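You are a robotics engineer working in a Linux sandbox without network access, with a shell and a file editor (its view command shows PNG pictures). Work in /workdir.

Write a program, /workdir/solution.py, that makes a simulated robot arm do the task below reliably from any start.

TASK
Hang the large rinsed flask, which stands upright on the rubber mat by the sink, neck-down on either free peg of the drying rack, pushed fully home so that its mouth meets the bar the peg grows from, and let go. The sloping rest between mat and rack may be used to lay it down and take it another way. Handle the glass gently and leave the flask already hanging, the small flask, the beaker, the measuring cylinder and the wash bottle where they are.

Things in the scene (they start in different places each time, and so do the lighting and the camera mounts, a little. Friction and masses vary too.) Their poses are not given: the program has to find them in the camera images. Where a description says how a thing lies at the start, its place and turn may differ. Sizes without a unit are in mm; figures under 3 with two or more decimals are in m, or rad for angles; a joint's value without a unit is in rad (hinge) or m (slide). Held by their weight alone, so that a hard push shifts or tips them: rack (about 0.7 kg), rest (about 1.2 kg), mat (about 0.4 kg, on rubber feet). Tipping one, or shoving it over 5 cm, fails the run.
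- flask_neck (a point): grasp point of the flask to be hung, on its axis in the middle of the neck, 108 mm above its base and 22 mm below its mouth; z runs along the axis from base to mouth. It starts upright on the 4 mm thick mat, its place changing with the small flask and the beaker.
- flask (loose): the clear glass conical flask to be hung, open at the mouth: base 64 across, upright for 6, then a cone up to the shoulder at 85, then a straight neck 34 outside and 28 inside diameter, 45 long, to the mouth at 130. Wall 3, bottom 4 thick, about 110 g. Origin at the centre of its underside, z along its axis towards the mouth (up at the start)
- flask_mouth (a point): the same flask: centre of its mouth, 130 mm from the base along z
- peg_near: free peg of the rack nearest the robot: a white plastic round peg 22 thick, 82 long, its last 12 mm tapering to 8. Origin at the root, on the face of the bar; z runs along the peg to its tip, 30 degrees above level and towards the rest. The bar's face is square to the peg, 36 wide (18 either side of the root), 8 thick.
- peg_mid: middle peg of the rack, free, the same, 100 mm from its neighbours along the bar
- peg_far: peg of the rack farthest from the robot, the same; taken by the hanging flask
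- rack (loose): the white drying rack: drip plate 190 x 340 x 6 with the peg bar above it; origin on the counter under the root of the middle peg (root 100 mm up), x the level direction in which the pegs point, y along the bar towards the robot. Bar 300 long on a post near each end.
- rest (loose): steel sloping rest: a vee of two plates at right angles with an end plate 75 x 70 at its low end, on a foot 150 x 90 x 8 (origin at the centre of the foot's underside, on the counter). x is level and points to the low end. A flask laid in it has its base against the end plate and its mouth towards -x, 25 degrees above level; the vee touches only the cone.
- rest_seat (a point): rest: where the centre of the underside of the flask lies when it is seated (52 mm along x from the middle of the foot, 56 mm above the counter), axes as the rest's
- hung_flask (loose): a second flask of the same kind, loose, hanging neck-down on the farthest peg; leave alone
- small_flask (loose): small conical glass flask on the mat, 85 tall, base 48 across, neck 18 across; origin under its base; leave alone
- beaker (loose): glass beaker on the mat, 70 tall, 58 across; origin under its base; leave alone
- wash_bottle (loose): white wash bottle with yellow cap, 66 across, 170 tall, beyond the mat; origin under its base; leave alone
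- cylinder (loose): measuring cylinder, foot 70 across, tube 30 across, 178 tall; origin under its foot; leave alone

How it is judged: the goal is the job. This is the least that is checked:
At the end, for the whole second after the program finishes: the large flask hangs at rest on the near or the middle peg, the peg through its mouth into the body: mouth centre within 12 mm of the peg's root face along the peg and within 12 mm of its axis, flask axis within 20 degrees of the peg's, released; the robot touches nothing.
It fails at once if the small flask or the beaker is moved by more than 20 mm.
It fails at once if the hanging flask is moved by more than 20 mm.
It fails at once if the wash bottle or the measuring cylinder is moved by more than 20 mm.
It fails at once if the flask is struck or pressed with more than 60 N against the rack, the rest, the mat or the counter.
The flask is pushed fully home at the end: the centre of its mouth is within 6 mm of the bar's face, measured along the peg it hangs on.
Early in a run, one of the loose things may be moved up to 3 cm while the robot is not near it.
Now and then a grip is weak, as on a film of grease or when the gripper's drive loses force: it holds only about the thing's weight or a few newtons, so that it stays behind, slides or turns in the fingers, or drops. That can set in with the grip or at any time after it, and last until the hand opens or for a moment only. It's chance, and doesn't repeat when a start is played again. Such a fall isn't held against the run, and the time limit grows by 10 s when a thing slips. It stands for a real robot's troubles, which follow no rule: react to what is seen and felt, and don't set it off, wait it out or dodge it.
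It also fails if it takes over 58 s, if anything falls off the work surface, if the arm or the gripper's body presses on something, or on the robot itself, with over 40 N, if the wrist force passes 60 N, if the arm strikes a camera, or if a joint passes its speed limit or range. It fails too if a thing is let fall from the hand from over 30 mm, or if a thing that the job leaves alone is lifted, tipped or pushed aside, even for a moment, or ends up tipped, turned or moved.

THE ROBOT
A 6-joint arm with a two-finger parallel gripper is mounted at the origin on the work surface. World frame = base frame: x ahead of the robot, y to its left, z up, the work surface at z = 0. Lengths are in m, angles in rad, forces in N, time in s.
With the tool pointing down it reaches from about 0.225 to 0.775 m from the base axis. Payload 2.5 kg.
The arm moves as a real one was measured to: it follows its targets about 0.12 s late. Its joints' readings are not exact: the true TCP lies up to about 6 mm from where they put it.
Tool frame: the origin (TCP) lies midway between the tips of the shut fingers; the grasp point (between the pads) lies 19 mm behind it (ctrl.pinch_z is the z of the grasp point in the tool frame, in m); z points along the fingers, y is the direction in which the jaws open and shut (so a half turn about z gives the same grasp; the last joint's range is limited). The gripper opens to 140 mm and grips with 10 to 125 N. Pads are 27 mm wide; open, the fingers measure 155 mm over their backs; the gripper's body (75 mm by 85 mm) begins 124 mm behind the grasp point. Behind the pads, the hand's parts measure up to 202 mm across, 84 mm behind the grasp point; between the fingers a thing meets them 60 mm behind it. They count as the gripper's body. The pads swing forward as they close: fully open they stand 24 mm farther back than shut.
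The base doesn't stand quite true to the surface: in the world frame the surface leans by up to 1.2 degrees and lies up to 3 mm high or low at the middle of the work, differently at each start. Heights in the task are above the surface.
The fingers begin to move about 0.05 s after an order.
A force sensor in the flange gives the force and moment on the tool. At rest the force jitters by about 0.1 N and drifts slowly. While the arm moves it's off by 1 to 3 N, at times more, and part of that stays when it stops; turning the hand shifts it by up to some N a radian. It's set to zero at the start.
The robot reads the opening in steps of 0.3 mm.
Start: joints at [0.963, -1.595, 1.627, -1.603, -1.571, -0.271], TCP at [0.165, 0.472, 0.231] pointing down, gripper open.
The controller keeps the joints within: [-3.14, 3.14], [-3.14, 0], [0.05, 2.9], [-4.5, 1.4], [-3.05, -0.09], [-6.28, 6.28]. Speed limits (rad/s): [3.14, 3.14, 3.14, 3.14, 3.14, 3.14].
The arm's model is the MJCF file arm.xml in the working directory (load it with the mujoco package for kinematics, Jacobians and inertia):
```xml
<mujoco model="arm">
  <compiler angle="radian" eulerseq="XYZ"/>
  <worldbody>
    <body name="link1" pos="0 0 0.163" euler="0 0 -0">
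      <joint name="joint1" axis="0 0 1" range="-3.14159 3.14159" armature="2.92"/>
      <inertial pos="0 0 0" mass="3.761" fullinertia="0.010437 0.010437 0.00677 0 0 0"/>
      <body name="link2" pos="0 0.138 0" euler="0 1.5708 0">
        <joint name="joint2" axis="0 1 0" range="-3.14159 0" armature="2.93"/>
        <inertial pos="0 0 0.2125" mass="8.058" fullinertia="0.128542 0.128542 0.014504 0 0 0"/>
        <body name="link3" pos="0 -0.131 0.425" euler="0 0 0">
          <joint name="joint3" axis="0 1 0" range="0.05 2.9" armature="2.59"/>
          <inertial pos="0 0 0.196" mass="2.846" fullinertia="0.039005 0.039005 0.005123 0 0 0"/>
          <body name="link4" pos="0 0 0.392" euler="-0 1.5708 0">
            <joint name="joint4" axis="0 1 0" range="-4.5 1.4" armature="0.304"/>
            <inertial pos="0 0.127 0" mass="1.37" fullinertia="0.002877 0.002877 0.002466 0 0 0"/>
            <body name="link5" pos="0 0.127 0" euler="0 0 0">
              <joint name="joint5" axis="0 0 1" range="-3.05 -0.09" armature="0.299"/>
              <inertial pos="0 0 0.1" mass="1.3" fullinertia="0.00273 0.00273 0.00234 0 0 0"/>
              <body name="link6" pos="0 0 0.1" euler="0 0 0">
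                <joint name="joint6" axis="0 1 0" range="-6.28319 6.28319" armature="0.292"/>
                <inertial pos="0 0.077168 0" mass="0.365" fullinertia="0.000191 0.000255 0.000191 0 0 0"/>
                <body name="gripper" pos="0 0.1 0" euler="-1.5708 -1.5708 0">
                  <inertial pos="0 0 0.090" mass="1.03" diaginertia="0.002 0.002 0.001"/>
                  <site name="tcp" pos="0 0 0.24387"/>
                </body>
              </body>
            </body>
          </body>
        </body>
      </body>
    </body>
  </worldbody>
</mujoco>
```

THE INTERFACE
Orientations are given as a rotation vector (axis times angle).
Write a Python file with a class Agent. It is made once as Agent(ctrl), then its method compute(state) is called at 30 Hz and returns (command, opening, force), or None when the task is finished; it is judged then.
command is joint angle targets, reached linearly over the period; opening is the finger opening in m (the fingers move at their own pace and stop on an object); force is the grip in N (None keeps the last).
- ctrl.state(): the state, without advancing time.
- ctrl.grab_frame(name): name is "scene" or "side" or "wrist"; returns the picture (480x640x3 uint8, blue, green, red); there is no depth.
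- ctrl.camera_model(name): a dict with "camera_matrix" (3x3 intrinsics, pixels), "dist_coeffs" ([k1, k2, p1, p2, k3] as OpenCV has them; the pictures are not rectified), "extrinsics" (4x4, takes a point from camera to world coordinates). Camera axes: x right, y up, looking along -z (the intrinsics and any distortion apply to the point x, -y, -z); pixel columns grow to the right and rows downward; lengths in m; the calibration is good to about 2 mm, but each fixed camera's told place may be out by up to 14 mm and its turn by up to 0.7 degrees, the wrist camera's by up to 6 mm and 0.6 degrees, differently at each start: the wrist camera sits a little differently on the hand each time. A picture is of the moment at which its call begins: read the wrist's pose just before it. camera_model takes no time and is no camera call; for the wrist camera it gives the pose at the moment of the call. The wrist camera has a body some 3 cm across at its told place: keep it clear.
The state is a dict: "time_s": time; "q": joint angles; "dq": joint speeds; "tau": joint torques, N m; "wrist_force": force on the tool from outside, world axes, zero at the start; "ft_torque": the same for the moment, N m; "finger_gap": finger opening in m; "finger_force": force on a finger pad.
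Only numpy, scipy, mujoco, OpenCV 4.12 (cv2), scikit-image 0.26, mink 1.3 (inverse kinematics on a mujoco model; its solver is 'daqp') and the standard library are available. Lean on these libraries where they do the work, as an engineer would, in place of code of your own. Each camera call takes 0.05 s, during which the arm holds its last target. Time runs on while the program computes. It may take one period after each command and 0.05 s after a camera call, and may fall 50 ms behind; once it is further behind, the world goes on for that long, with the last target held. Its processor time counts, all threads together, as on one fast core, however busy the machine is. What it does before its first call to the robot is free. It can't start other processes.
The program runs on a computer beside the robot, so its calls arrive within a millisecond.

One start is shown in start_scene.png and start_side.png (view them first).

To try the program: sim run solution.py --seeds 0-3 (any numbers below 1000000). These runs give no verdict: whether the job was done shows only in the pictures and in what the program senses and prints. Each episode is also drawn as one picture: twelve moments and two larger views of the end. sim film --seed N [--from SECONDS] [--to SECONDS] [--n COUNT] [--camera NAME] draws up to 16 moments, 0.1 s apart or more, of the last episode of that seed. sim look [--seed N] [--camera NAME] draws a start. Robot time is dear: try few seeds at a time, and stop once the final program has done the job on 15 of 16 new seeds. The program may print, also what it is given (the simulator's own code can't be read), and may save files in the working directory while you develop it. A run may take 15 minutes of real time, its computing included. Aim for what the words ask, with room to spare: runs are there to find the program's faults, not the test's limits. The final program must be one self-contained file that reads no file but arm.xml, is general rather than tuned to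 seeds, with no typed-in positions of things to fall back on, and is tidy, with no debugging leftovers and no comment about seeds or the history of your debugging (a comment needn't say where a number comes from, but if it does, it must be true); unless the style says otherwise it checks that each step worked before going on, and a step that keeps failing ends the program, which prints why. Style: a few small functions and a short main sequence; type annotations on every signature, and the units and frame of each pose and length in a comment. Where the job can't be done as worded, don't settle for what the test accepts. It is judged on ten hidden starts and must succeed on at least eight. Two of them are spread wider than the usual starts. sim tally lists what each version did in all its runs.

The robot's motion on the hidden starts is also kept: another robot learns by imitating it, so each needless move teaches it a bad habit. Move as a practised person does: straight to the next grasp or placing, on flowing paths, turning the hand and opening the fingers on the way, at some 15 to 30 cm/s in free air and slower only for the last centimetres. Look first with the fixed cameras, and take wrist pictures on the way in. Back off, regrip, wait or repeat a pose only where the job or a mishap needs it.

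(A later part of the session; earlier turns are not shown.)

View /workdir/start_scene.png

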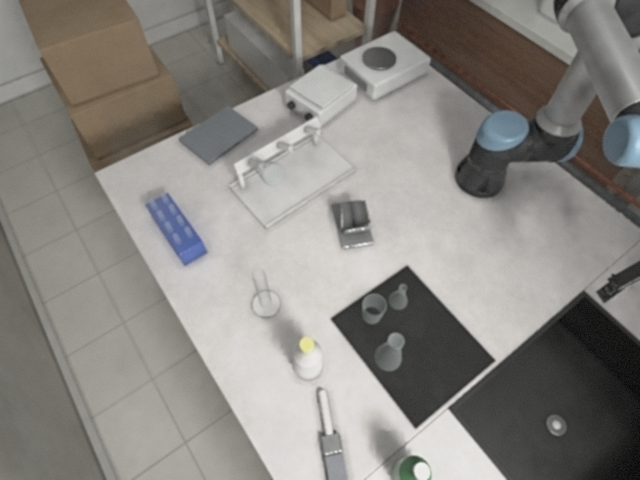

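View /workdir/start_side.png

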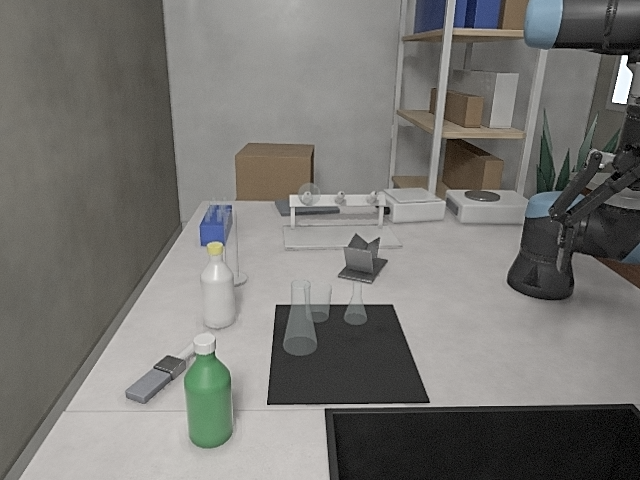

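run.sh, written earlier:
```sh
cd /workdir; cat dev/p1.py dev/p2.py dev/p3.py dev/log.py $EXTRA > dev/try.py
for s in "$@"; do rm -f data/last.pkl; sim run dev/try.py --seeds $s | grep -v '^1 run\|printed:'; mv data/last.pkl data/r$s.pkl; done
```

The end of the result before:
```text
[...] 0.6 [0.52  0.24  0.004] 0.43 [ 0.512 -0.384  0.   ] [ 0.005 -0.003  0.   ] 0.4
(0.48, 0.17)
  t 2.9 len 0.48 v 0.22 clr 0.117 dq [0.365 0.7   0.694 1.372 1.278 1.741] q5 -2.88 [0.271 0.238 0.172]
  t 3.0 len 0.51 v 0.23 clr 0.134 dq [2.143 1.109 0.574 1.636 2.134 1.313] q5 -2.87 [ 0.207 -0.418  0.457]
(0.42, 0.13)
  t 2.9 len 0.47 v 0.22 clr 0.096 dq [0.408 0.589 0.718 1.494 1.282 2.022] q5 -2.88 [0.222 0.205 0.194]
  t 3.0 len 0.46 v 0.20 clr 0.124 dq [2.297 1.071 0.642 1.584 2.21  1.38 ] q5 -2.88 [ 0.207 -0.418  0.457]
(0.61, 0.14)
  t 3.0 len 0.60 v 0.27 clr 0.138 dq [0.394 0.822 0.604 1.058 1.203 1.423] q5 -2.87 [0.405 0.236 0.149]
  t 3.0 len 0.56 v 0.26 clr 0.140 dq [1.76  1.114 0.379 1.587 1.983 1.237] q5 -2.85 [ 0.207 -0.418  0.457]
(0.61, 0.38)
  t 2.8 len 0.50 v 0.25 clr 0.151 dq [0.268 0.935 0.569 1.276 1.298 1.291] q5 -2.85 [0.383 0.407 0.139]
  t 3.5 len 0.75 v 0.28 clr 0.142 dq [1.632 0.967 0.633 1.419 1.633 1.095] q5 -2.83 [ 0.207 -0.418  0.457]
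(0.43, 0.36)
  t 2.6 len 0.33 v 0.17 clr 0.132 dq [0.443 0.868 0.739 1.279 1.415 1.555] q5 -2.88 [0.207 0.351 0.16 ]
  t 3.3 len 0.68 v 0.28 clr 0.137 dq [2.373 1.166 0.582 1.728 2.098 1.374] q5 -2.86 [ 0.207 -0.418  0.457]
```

```bash
cd /workdir; sed -i 's/0.28, 1.8, 0.7/0.28, 1.5, 0.7/' dev/p2.py; sed -i 's/    fingers = apply(pose(turn=GRASP_BEARING \* Z)/    bearing = np.radians(np.interp(norm(flask[:2, 3]), (0.44, 0.72), (-64, -76)))\n    fingers = apply(pose(turn=bearing * Z)/' dev/p3.py; python dev/t3.py | tail -15; bash dev/run.sh 1
cat > dev/v.py <<'E'
import sys
from t1 import *
def load(s): return pickle.load(open(f'data/r{s}.pkl','rb'))
def VV(L,i,cam=None):
    p,m,c,st=L['pics'][i]; v=V(m,p); v.camera=c if cam is None else cam; return v
if __name__=='__main__':
    L=load(sys.argv[1]);I=[];used=set()
    for n,vs,g,r,sc in L['fits'][1:]:
        v=VV(L,*vs[-1]);used.add(vs[-1][0]);im=draw(v,[(globals()[n],r)],1.5,(400,300));cv2.putText(im,f'#{vs[-1][0]} {sc:.2f}',(5,20),0,.6,(0,255,255));I.append(im)
    for i in range(3,len(L['pics'])):
        if i not in used: I.append(cv2.resize(VV(L,i).im[130:430,120:520],(600,450)))
    sheet(I[-15:],3,'pics/a.png')
    if len(sys.argv)>2:
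        for t,g,f in L['dbg'][::2]: print(round(t,2),round(g*1000,1),f.round(2))
E
python dev/v.py 1 f
```

View /workdir/pics/a.png

```text
(0.48, 0.17)
  t 3.2 len 0.48 v 0.19 clr 0.113 dq [0.304 0.574 0.568 1.364 1.061 1.496] q5 -2.88 [0.274 0.241 0.178]
  t 3.3 len 0.51 v 0.19 clr 0.131 dq [1.788 0.911 0.473 1.352 1.781 1.111] q5 -2.88 [ 0.207 -0.418  0.457]
(0.42, 0.13)
  t 3.2 len 0.47 v 0.18 clr 0.105 dq [0.342 0.503 0.618 1.622 1.08  1.612] q5 -2.88 [0.214 0.198 0.181]
  t 3.3 len 0.46 v 0.17 clr 0.130 dq [1.914 0.932 0.549 1.348 1.846 1.114] q5 -2.88 [ 0.207 -0.418  0.457]
(0.61, 0.14)
  t 3.4 len 0.60 v 0.22 clr 0.111 dq [0.341 0.63  0.448 1.041 0.989 1.48 ] q5 -2.88 [0.425 0.25  0.185]
  t 3.3 len 0.56 v 0.21 clr 0.126 dq [1.49  0.856 0.289 1.26  1.664 1.124] q5 -2.88 [ 0.207 -0.418  0.457]
(0.61, 0.38)
  t 3.2 len 0.50 v 0.20 clr 0.108 dq [0.241 0.7   0.631 1.001 1.06  1.576] q5 -2.88 [0.407 0.438 0.196]
  t 3.5 len 0.75 v 0.28 clr 0.120 dq [1.653 0.924 0.667 1.311 1.628 1.221] q5 -2.88 [ 0.207 -0.418  0.457]
(0.43, 0.36)
  t 2.9 len 0.33 v 0.14 clr 0.117 dq [0.367 0.679 0.577 1.064 1.167 1.505] q5 -2.88 [0.213 0.363 0.179]
  t 3.4 len 0.68 v 0.26 clr 0.130 dq [2.171 1.036 0.52  1.533 1.913 1.304] q5 -2.88 [ 0.207 -0.418  0.457]
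seed 1: ran (12.32 s, 0.2 s of it while the program computed)
  peaks (forces smoothed over 0.04 s; joint_speed as a share of its limit): {'wrist_N': 8.71, 'joint_speed': 0.54}
    0.00 #0 pads_ 0.94 [-2.4 -4.3 -3. ] x[57.3 -0.1  0. ] z[-0.   0.  57.3]
    survey 0.56 [485. 170.   4.] x[57.3  0.   0. ] z[ 0.   0.  57.3]
    survey 0.37 [ 548. -312.    0.] x[-4.3 57.1  0. ] z[ 0.   0.  57.3]
    2.36 #3 flask 0.63 [471.  166.8  11.8] x[57.3 -0.  -0.7] z[ 0.7  0.1 57.3]
    2.67 #4 flask 0.39 [469.3 168.5  13.5] x[57.3 -0.  -0.8] z[ 0.8  0.  57.3]
    3.06 #5 flask 0.38 [471.6 166.3  11.1] x[57.3 -0.  -0.6] z[ 0.6  0.1 57.3]
    5.28 #6 rack_ 0.71 [ 533.2 -322.1    3.5] x[-5.  57.1  0. ] z[ 0.1 -0.  57.3]
    6.92 #7 pegs_ 0.48 [ 532.1 -324.5    3.6] x[-4.1 57.1  0.1] z[ 0.1 -0.1 57.3]
    6.92 #7 flask 0.11 [-101.6   -0.9   27.5] x[14.9  0.  55.3] z[ 55.3   0.4 -14.9]
    7.27 #8 pegs_ 0.87 [ 532.  -324.6    3.7] x[-3.7 57.2  0.1] z[-0.1 -0.1 57.3]
    7.27 #8 flask 0.11 [-101.6   -1.    27.5] x[14.9  0.  55.3] z[ 55.3   0.5 -14.9]
    7.52 #9 pegs_ 0.82 [ 532.2 -324.8    3.8] x[-3.5 57.2  0.1] z[-0.3 -0.1 57.3]
    7.52 #9 flask 0.12 [-101.6   -1.    27.5] x[14.9  0.  55.3] z[ 55.3   0.4 -14.9]
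seed 1 drawn, picture: /workdir/pics/film_14_1.png
7.87 94.0 [0. 0. 0.]
7.93 92.0 [0. 0. 0.]
8.0 90.0 [-0.13  0.    0.01]
8.07 88.0 [ 0.16 -0.   -0.07]
8.13 86.0 [ 0.19  0.01 -0.08]
8.2 84.0 [ 0.24  0.01 -0.1 ]
8.27 82.0 [ 0.44 -0.01 -0.13]
8.33 80.0 [-0.15  0.01  0.05]
8.4 78.0 [-0.31  0.01  0.1 ]
8.47 76.0 [ 0.09 -0.01 -0.02]
8.53 74.0 [-0.03  0.01  0.01]
8.6 72.0 [ 0.19 -0.01 -0.06]
8.67 70.0 [ 0.23 -0.03 -0.06]
8.73 68.0 [-1.24 -0.26 -1.41]
```

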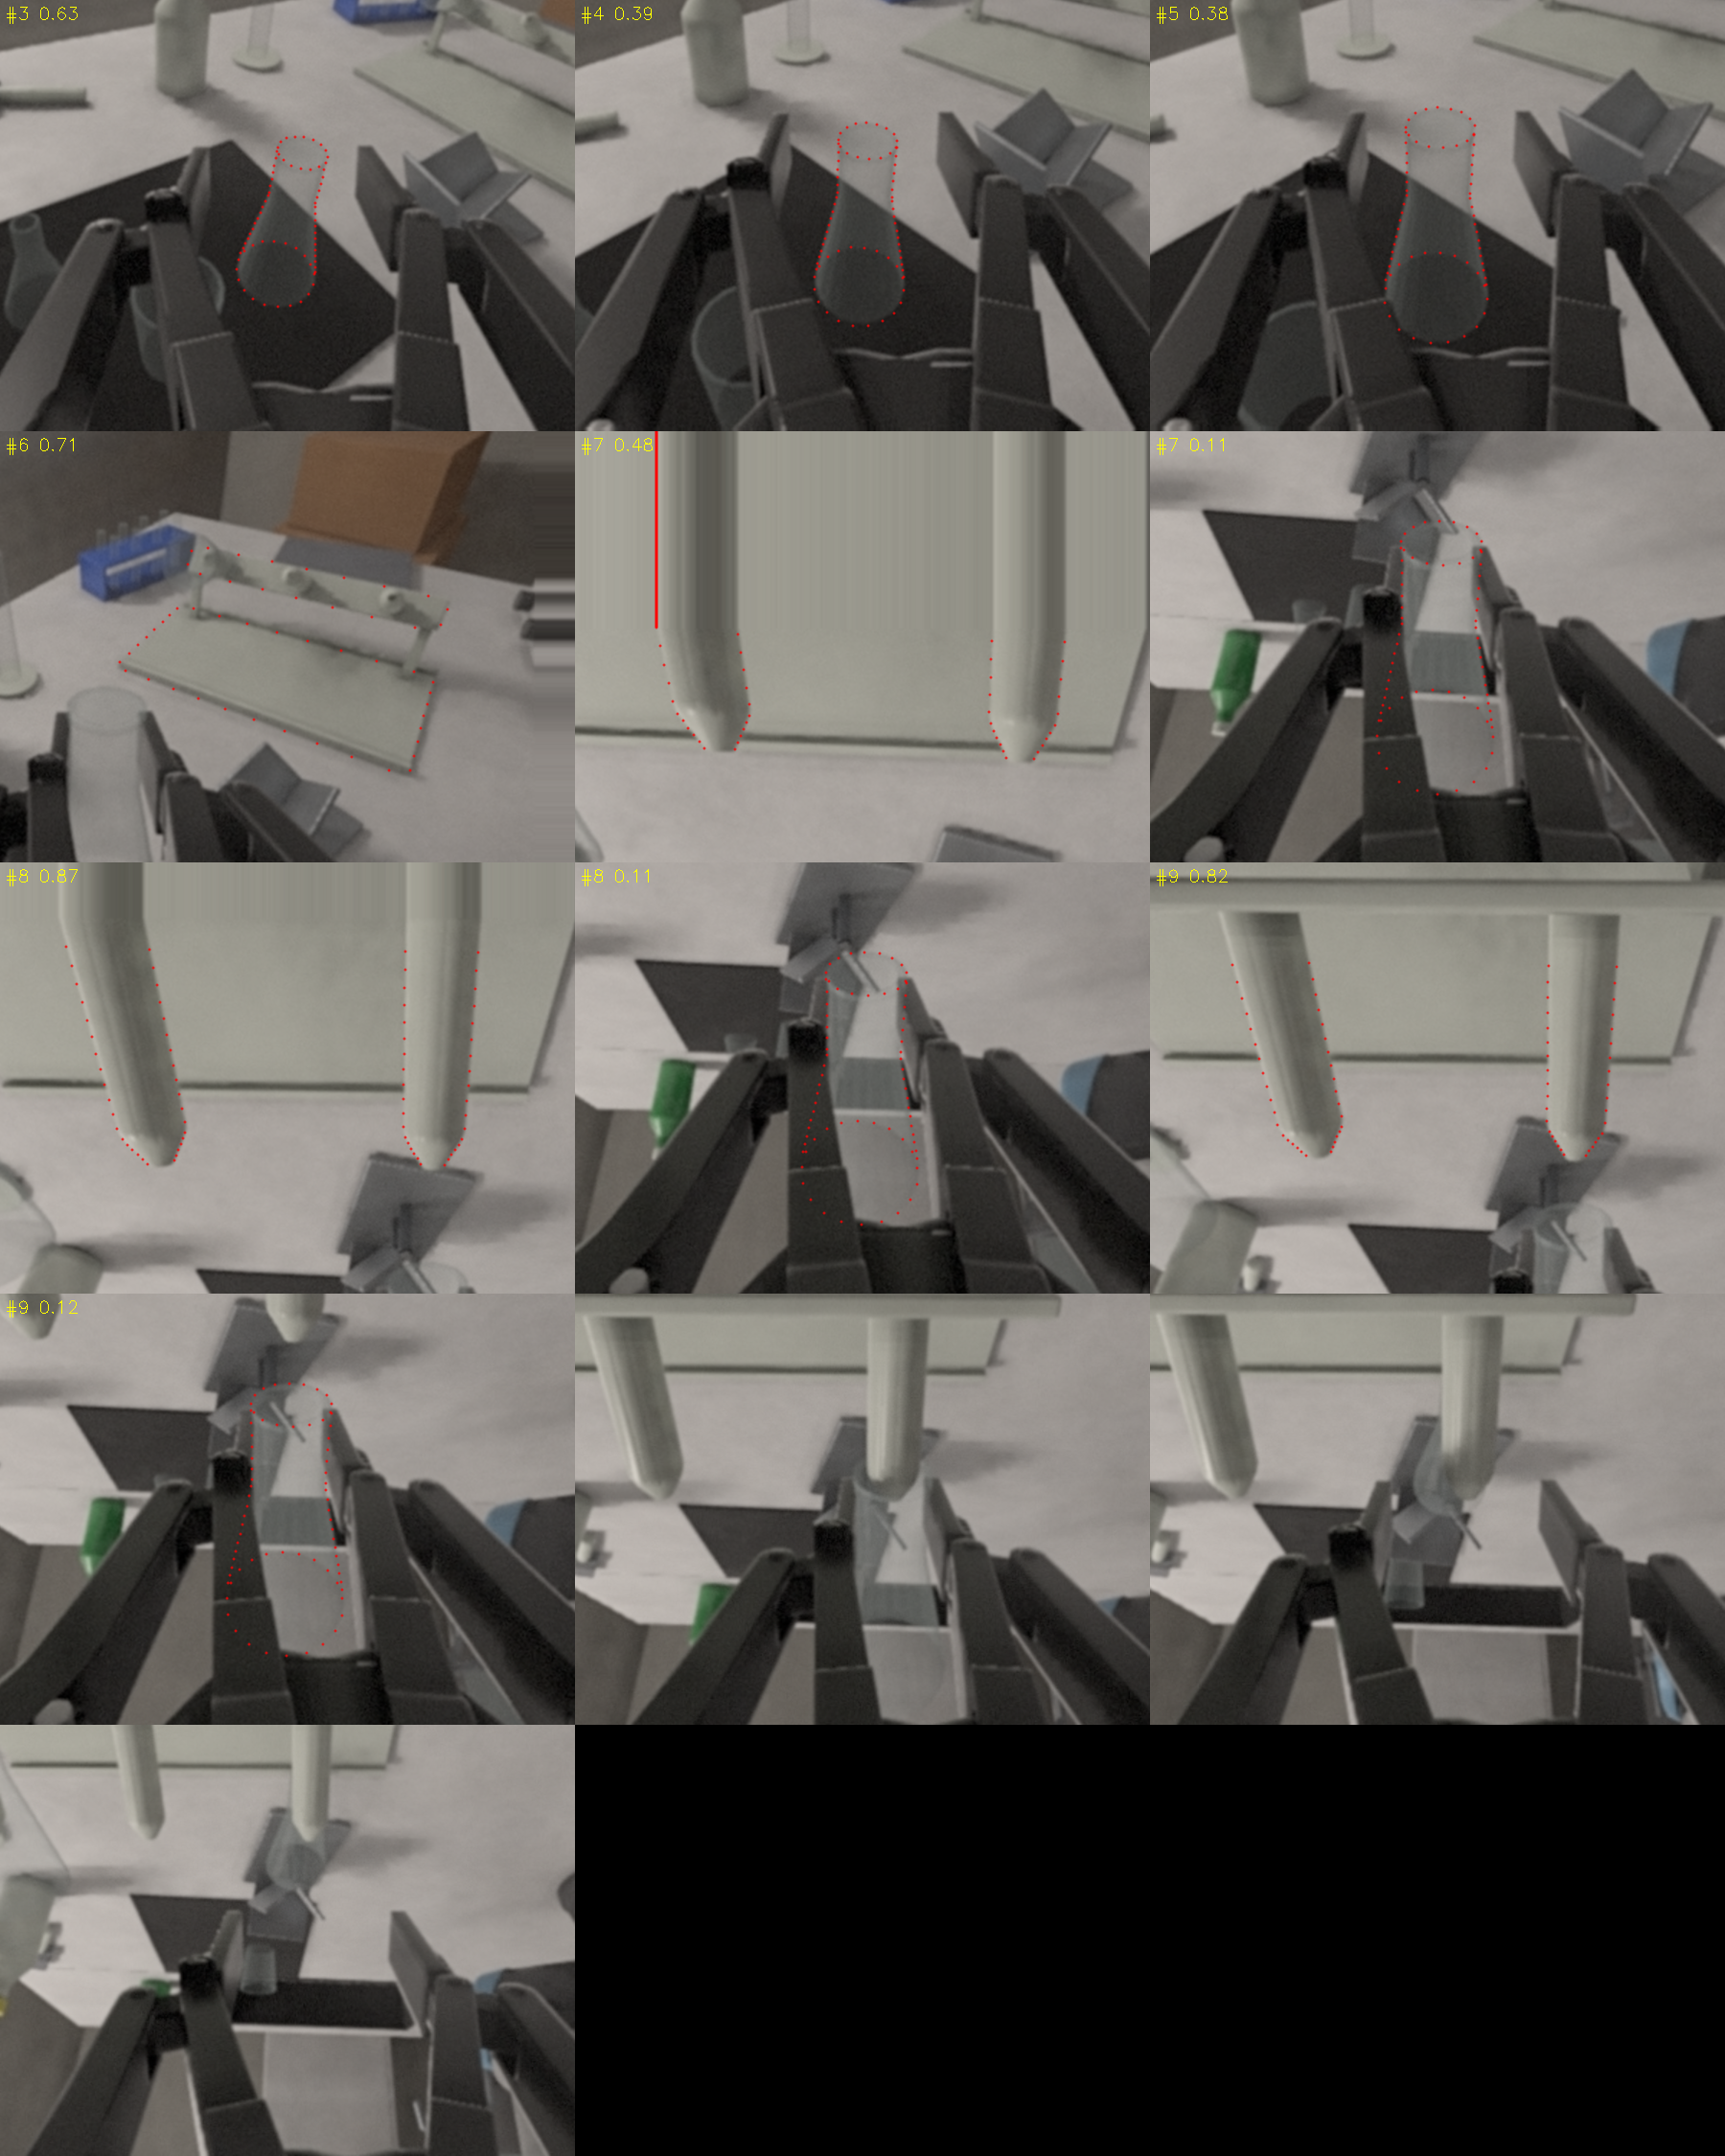

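```bash
cd /workdir; cat > dev/v2.py <<'E'
from v import *
import t3
from skimage.exposure import rescale_intensity
def masked(L,i):
    p,m,c,st=L['pics'][i];r=t3.Robot(t3.C(dict(st=st,wrist=(m,p))));r.mount=L['mount'];v=r.look();v.im=cv2.undistort(p,m['camera_matrix'],m['dist_coeffs']);return r,v
def enh(v):
    g=v.grey;e=np.clip(128+10*(g-cv2.medianBlur(np.uint8(g),21))+.4*(g-128),0,255).astype('u1');e=cv2.cvtColor(e,8);e[(v.gradient==0).all(2),0]=200;v.im=e;return v
if __name__=='__main__':
  L=load(sys.argv[1]);I=[]
  for i in map(int,sys.argv[2:]):
    r,v=masked(L,i);v=r.from_hand(enh(v));I.append(draw(v,[(flask_outline,inv(t3.HAND_ON_FLASK))],3.5,(130,230)))
  sheet(I,4,'pics/a.png')
E
python dev/v2.py 1 5 6 7 8 9 10 11 12
```

View /workdir/pics/a.png

View /workdir/pics/film_14_1.png

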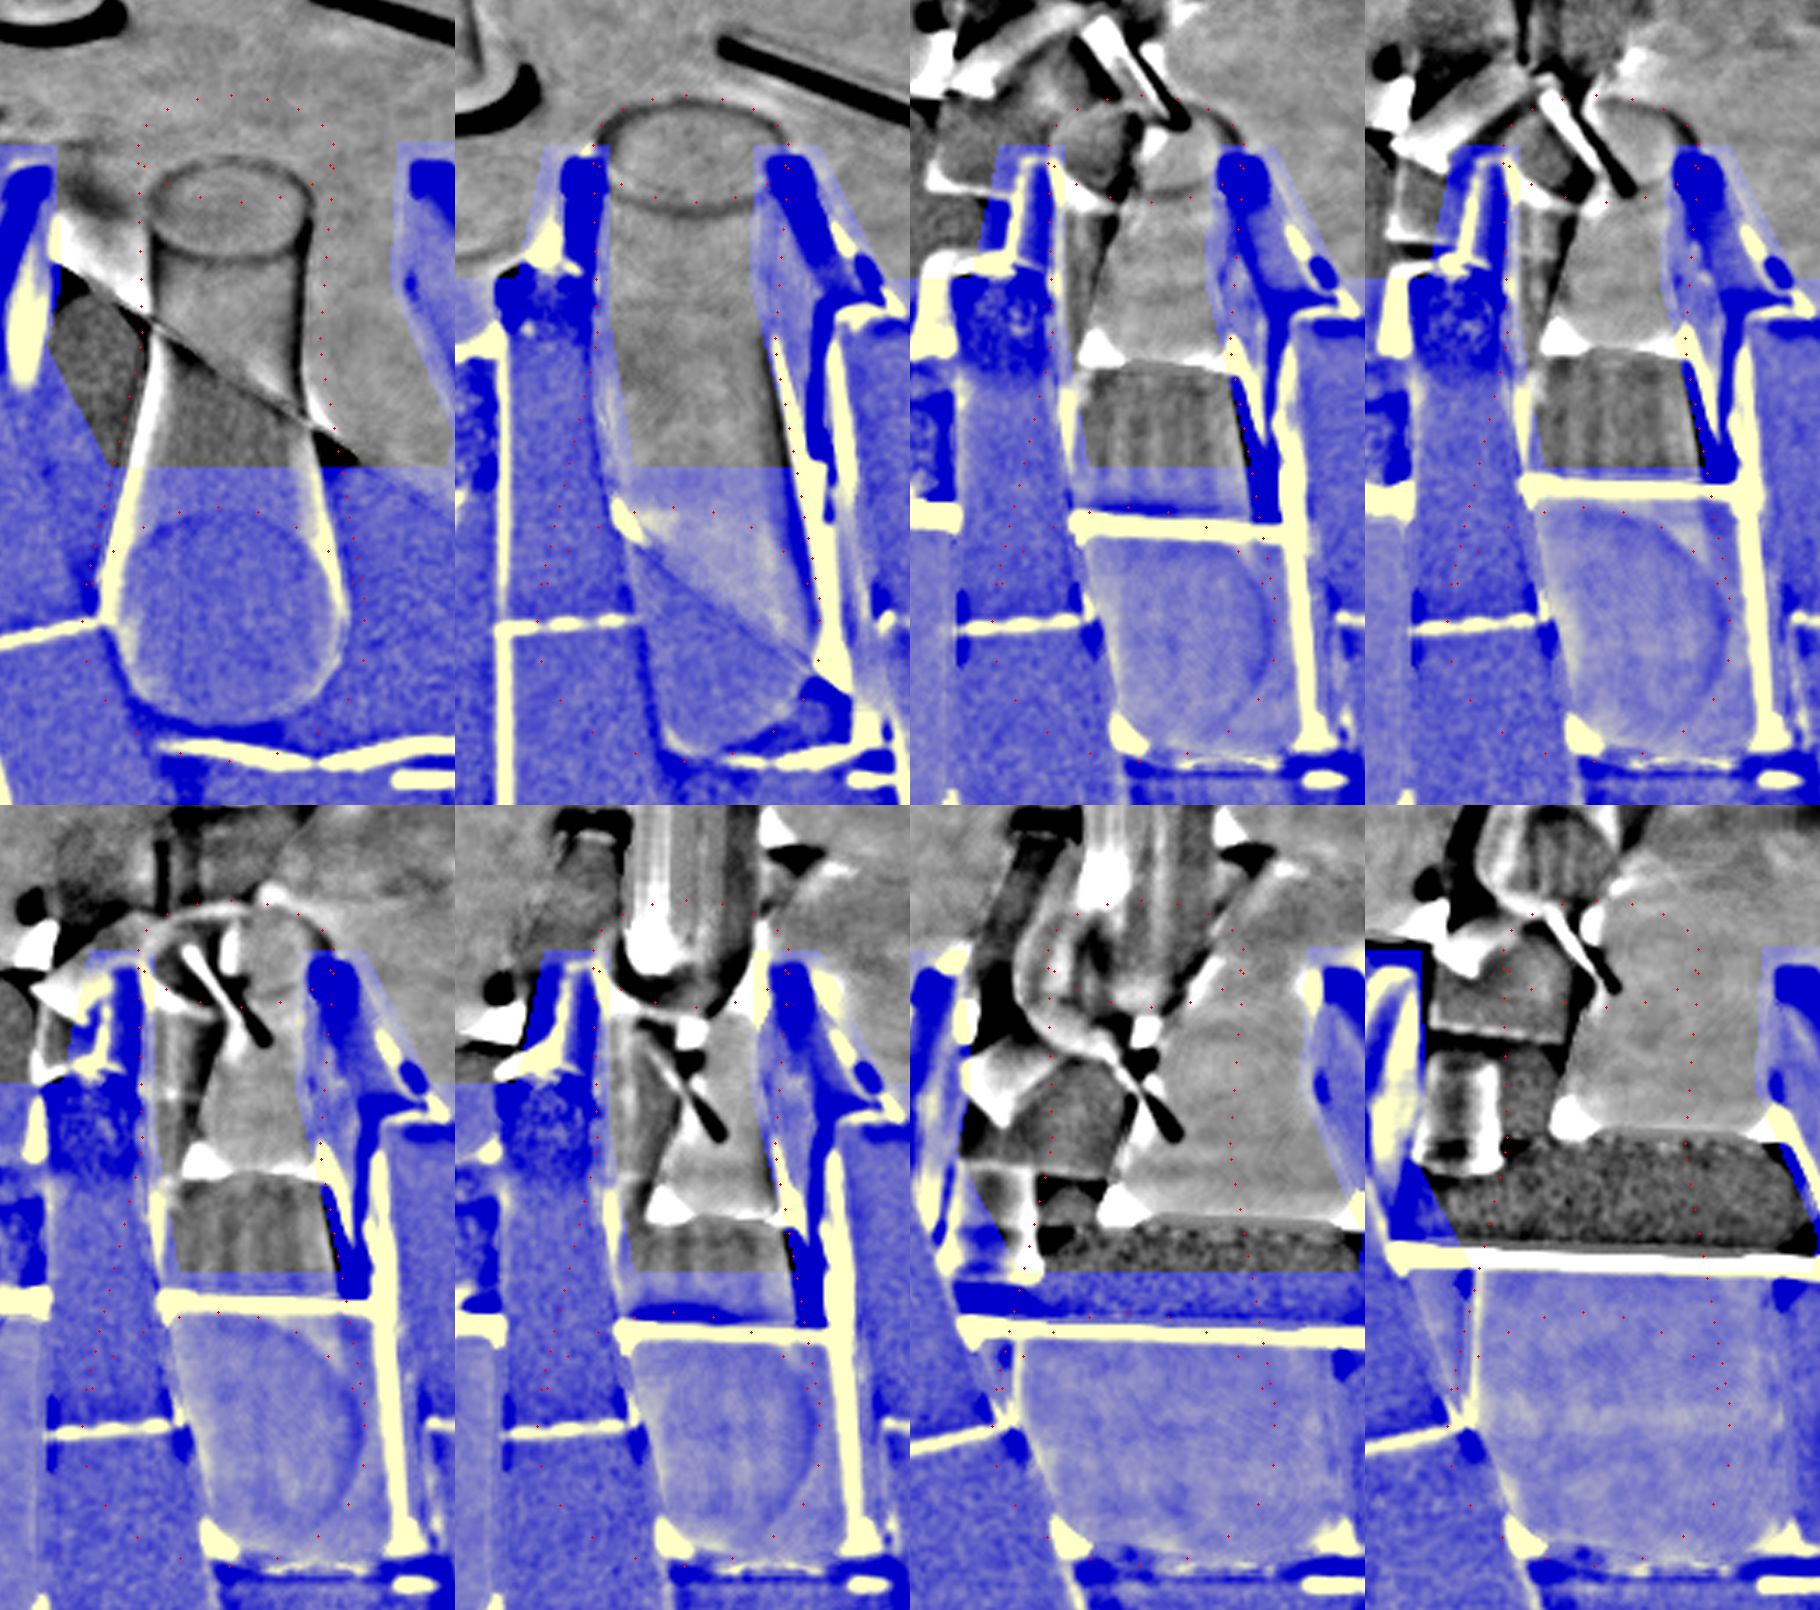

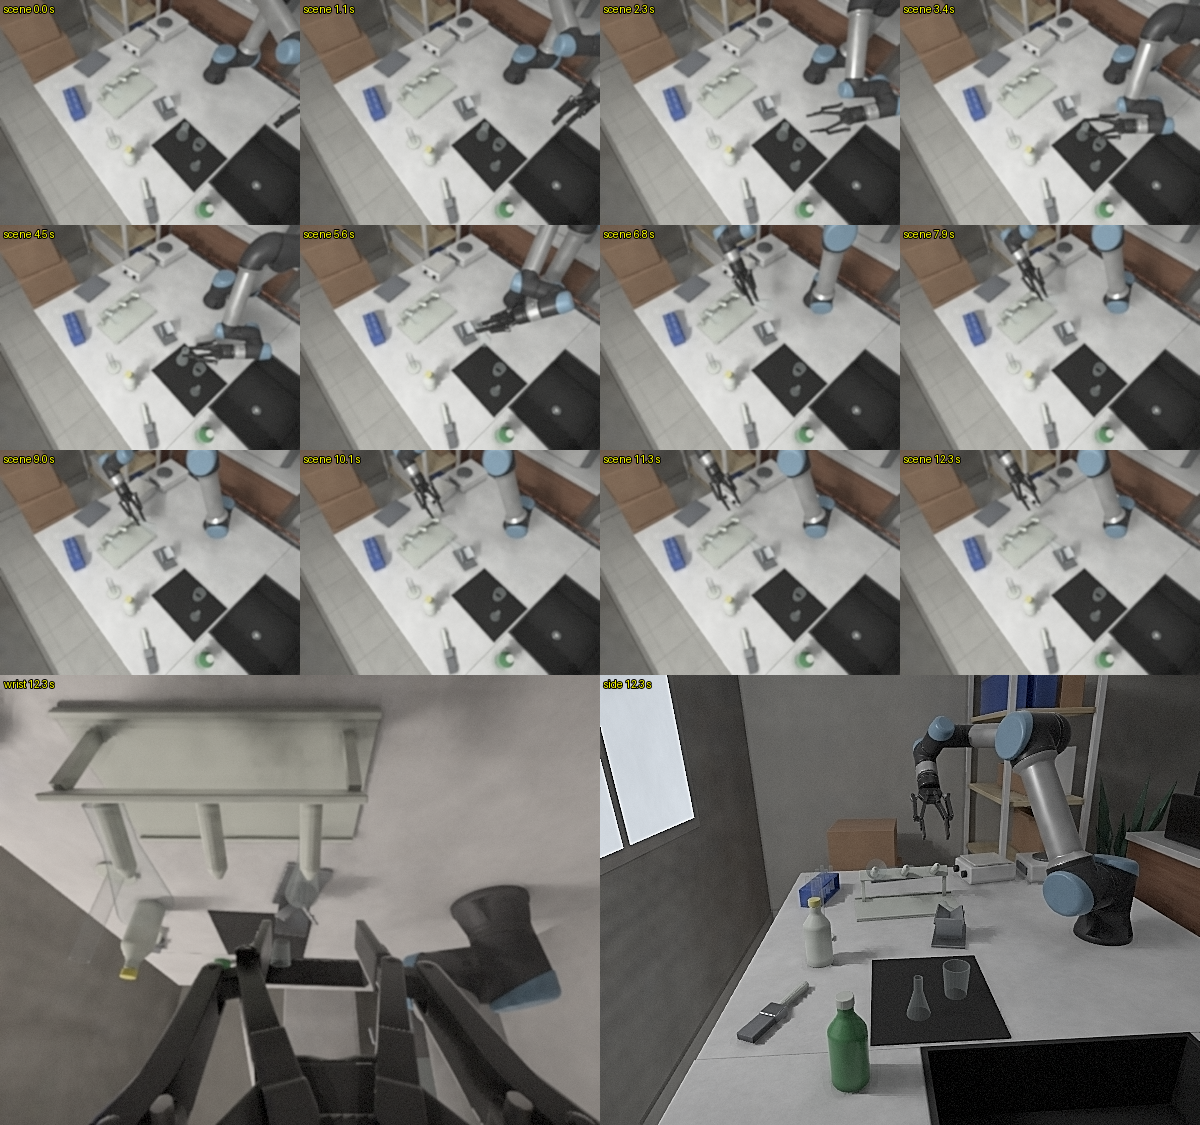

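```bash
cd /workdir; python - <<'E'
s=open('dev/p2.py').read()
s=s.replace("palm = product((-0.038, 0.036), (0, 0.045), (-0.124, -0.140))","palm = product((-0.030, 0.013), (0, 0.045), (-0.124, -0.140))")
s=s.replace("(0.008, 0.070), (-0.125,)","(0.010, 0.070), (-0.125,)").replace('/ 2 - 0.001','/ 2')
open('dev/p2.py','w').write(s)
E
cat > dev/t4.py <<'E'
from v2 import *
L=load(1)
def ps(T): return f"{(T[:3,3]*1000).round(1)} mouth {(apply(T,.13*Z)*1000).round(1)} z{(T[:3,2]*57.3).round(1)}"
R={i:masked(L,i) for i in range(3,11)}
f=pose((.4716,.1663,.011))
for ids in ([3],[4],[5],[3,4,5]):
    g,s=track([R[i][1] for i in ids],flask_outline,f,[.006]*3,0,[.006]*3+[.01]*3);print(ids,ps(g),s)
r=R[3][0]
for st,c in L['st'][80:280:6]:
    if c is None: break
    r.state=st;H=r.hand();r.state=dict(q=c[0]);T=r.hand();print(round(st['time_s'],2),((inv(T)@H)[:3,3]*1000).round(1),round(st['finger_gap'],4),st['wrist_force'].round(1),st['ft_torque'].round(2),ps(inv(H)@g) if st['time_s']<4.6 else '')
h=inv(t3.HAND_ON_FLASK);print(ps(h))
for ids in ([6],[7],[8],[9],[10],[7,8,9]):
    vs=[R[i][0].from_hand(R[i][1]) for i in ids];g=fit(vs,flask_outline,h,[.004,.001,.004,.01,.05,1e-4]);print(ids,ps(g),match(vs,flask_outline,g[None]))
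rk=L['fits'][-2][3]
for i in (7,8,9,10):
    g=fit([R[i][1]],pegs_outline,rk,[.005]*3+[.02]*3);p=g@peg_on_rack(1);print(i,apply(p,.082*Z)*1000,p[:3,2]*57.3,'in hand',apply(inv(R[i][0].hand())@p,.072*Z)*1000)
E
python dev/t4.py; python dev/v2.py 1 4 5 6 8
```

View /workdir/pics/a.png

```text
[3] [470.6 167.   12.7] mouth [472.  167.6 142.6] z[ 0.6  0.3 57.3] 0.7470367550849915
[4] [471.  166.7  12.2] mouth [472.2 167.2 142.2] z[ 0.5  0.3 57.3] 0.6729031205177307
[5] [471.4 166.5  10.9] mouth [472.8 166.7 140.9] z[ 0.6  0.1 57.3] 0.633043110370636
[3, 4, 5] [471.2 166.3  11.1] mouth [473.1 166.4 141. ] z[ 0.8  0.1 57.3] 0.62556391954422
3.06 [  8.3  -0.4 -11.8] 0.07 [-6.   2.6 -3.9] [ 1.35  1.19 -0.08] [-123.3    0.6   58.2] mouth [ 2.2  0.6 24.4] z[ 55.3   0.  -14.9]
3.31 [ 5.3 -0.1 -7.5] 0.07 [-6.3  3.6 -3.9] [ 1.37  1.17 -0.08] [-112.4    0.3   42.1] mouth [13.3  0.1  8.6] z[ 55.4  -0.1 -14.7]
3.51 [ 2.9 -0.  -4. ] 0.07 [-6.3  3.5 -3.8] [ 1.35  1.19 -0.07] [-105.8    0.2   32.7] mouth [19.9 -0.  -0.6] z[ 55.4  -0.1 -14.7]
3.71 [ 0.6  0.  -0.9] 0.0676 [-5.7  3.2 -4.3] [ 1.37  1.19 -0.08] [-102.1    0.2   27.8] mouth [23.5 -0.1 -5.4] z[ 55.4  -0.1 -14.7]
3.91 [-0.  0. -0.] 0.0392 [-6.2  3.5 -3.6] [ 1.34  1.17 -0.08] [-101.5    0.2   27. ] mouth [24.2 -0.1 -6.3] z[ 55.4  -0.1 -14.7]
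4.11 [ 0.1 -0.  -0. ] 0.0315 [-6.7  4.5 -2.6] [ 1.08  1.07 -0.2 ] [-101.6    0.3   27. ] mouth [24.1 -0.  -6.3] z[ 55.4  -0.1 -14.7]
4.31 [ 0.1 -0.  -0. ] 0.0315 [-7.1  4.2 -2.6] [ 1.09  1.08 -0.2 ] [-101.6    0.3   27. ] mouth [24.1 -0.  -6.3] z[ 55.4  -0.1 -14.7]
4.51 [-10.1  -0.    2.7] 0.0315 [-5.9  3.3 -6.2] [ 1.78  1.58 -0.08] [-102.6    0.1   27.3] mouth [23.1 -0.1 -6. ] z[ 55.4  -0.1 -14.7]
4.71 [-25.   -0.5   6.6] 0.0315 [-5.1  1.9 -6.6] [ 1.77  1.57 -0.08] 
4.91 [-26.4  -2.3   6. ] 0.0315 [-6.3  3.  -6. ] [ 1.71  1.51 -0.07] 
5.11 [-25.   -9.9   0.6] 0.0315 [-5.9  4.2 -5.3] [ 1.73  1.48 -0.01] 
5.36 [-11.2 -15.3  -7.7] 0.0315 [-5.7  1.8 -2.1] [ 1.23  1.08 -0.14] 
5.56 [-16.8 -20.8 -10.3] 0.0315 [-4.6  4.3 -3.6] [ 1.46  1.23 -0.07] 
5.76 [-19.7 -18.2  -7.6] 0.0315 [-6.6  5.1 -3.8] [ 1.12  1.01 -0.09] 
5.96 [-22.6 -14.9  -3.4] 0.0315 [-6.8  4.1 -3.3] [ 0.62  0.73 -0.09] 
6.16 [-24.5 -11.6   1.5] 0.0315 [-4.7  4.4 -2.3] [ 0.04  0.45 -0.08] 
6.36 [-24.9  -9.1   6. ] 0.0315 [-5.3  4.2 -1.5] [-0.57  0.22 -0.07] 
6.56 [-24.4  -6.9   9.4] 0.0315 [-5.1  3.6 -0.7] [-1.1   0.06 -0.05] 
6.76 [-24.3  -4.5  10.6] 0.0315 [-4.4  2.  -0.2] [-1.51 -0.04 -0.03] 
7.07 [-12.5  -0.6   4.9] 0.0315 [-4.6  1.  -1.6] [-1.92 -0.09 -0.  ] 
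7.27 [-15.   -0.2   4.5] 0.0315 [-4.7  1.1 -1.1] [-1.82 -0.08 -0.01] 
7.52 [-8.7  0.1  2.2] 0.0315 [-5.1  2.2 -0.3] [-1.78 -0.06 -0.02] 
7.77 [-5.2  0.1  1.4] 0.0315 [-4.6  2.  -0.1] [-1.78 -0.05 -0.  ] 
7.97 [-4.1  0.   1.1] 0.0315 [-4.   2.2 -0.6] [-1.77 -0.06 -0.01] 
8.17 [-4.1 -0.   1.1] 0.0315 [-4.4  2.4 -0.8] [-1.76 -0.06 -0.01] 
8.37 [-4.1 -0.   1.1] 0.0315 [-5.2  2.2 -0.3] [-1.78 -0.04 -0.02] 
8.57 [-4.1 -0.   1.2] 0.0315 [-4.9  2.4 -0.9] [-1.77 -0.04 -0.01] 
8.77 [ 0. -0.  0.] 0.0315 [-4.9  3.7  6.5] [0.04 0.18 0.09] 
9.02 [ 0.1 -0.  -0.1] 0.0408 [-4.7  2.3  0.4] [-1.34 -0.03 -0.02] 
9.22 [ 0. -0.  0.] 0.0562 [-4.6  2.2  0.6] [-1.35 -0.02 -0.02] 
9.42 [ 0. -0.  0.] 0.07 [-4.7  2.3  0.7] [-1.33 -0.02 -0.02] 
9.67 [0.9 0.  4.5] 0.07 [-4.6  2.4  0.2] [-1.35 -0.02 -0.02] 
9.87 [ 4.7  0.1 22.8] 0.07 [-4.3  2.7 -0.3] [-1.36 -0.03 -0.02] 
10.07 [ 4.5 -0.1 20.7] 0.07 [-3.9  2.1  0.6] [-1.32 -0.03 -0.02] 
[-101.4   -0.    27.2] mouth [24.1  0.  -6.5] z[ 55.3   0.  -14.8]
[6] [-102.6   -0.5   29. ] mouth [23.2  0.3 -3.7] z[ 55.5   0.3 -14.4] [0.317]
[7] [-101.7   -0.3   29.3] mouth [23.6  0.1 -5.1] z[ 55.3   0.2 -15.2] [0.226]
[8] [-102.5   -0.3   28.7] mouth [23.4  0.1 -3.9] z[ 55.5   0.2 -14.4] [0.202]
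[9] [-101.7   -0.5   29.3] mouth [23.6  0.1 -5.2] z[ 55.2   0.3 -15.2] [0.212]
[10] [-102.6   -0.2   31.2] mouth [22.7  0.1 -3.6] z[ 55.2   0.1 -15.3] [0.17]
[7, 8, 9] [-102.1   -0.5   29.7] mouth [23.4  0.2 -4.3] z[ 55.3   0.3 -15. ] [0.216]
7 [ 427.317 -260.272  143.871] [-3.366 49.473 28.711] in hand [121.988   6.022 -28.263]
8 [ 427.441 -260.037  144.357] [-3.115 49.47  28.745] in hand [ 82.856   0.747 -21.641]
9 [ 427.476 -260.043  144.016] [-3.106 49.601 28.521] in hand [ 63.677   0.168 -16.109]
10 [ 427.326 -261.17   145.242] [-3.38  49.572 28.539] in hand [21.839  0.076 -6.624]
```

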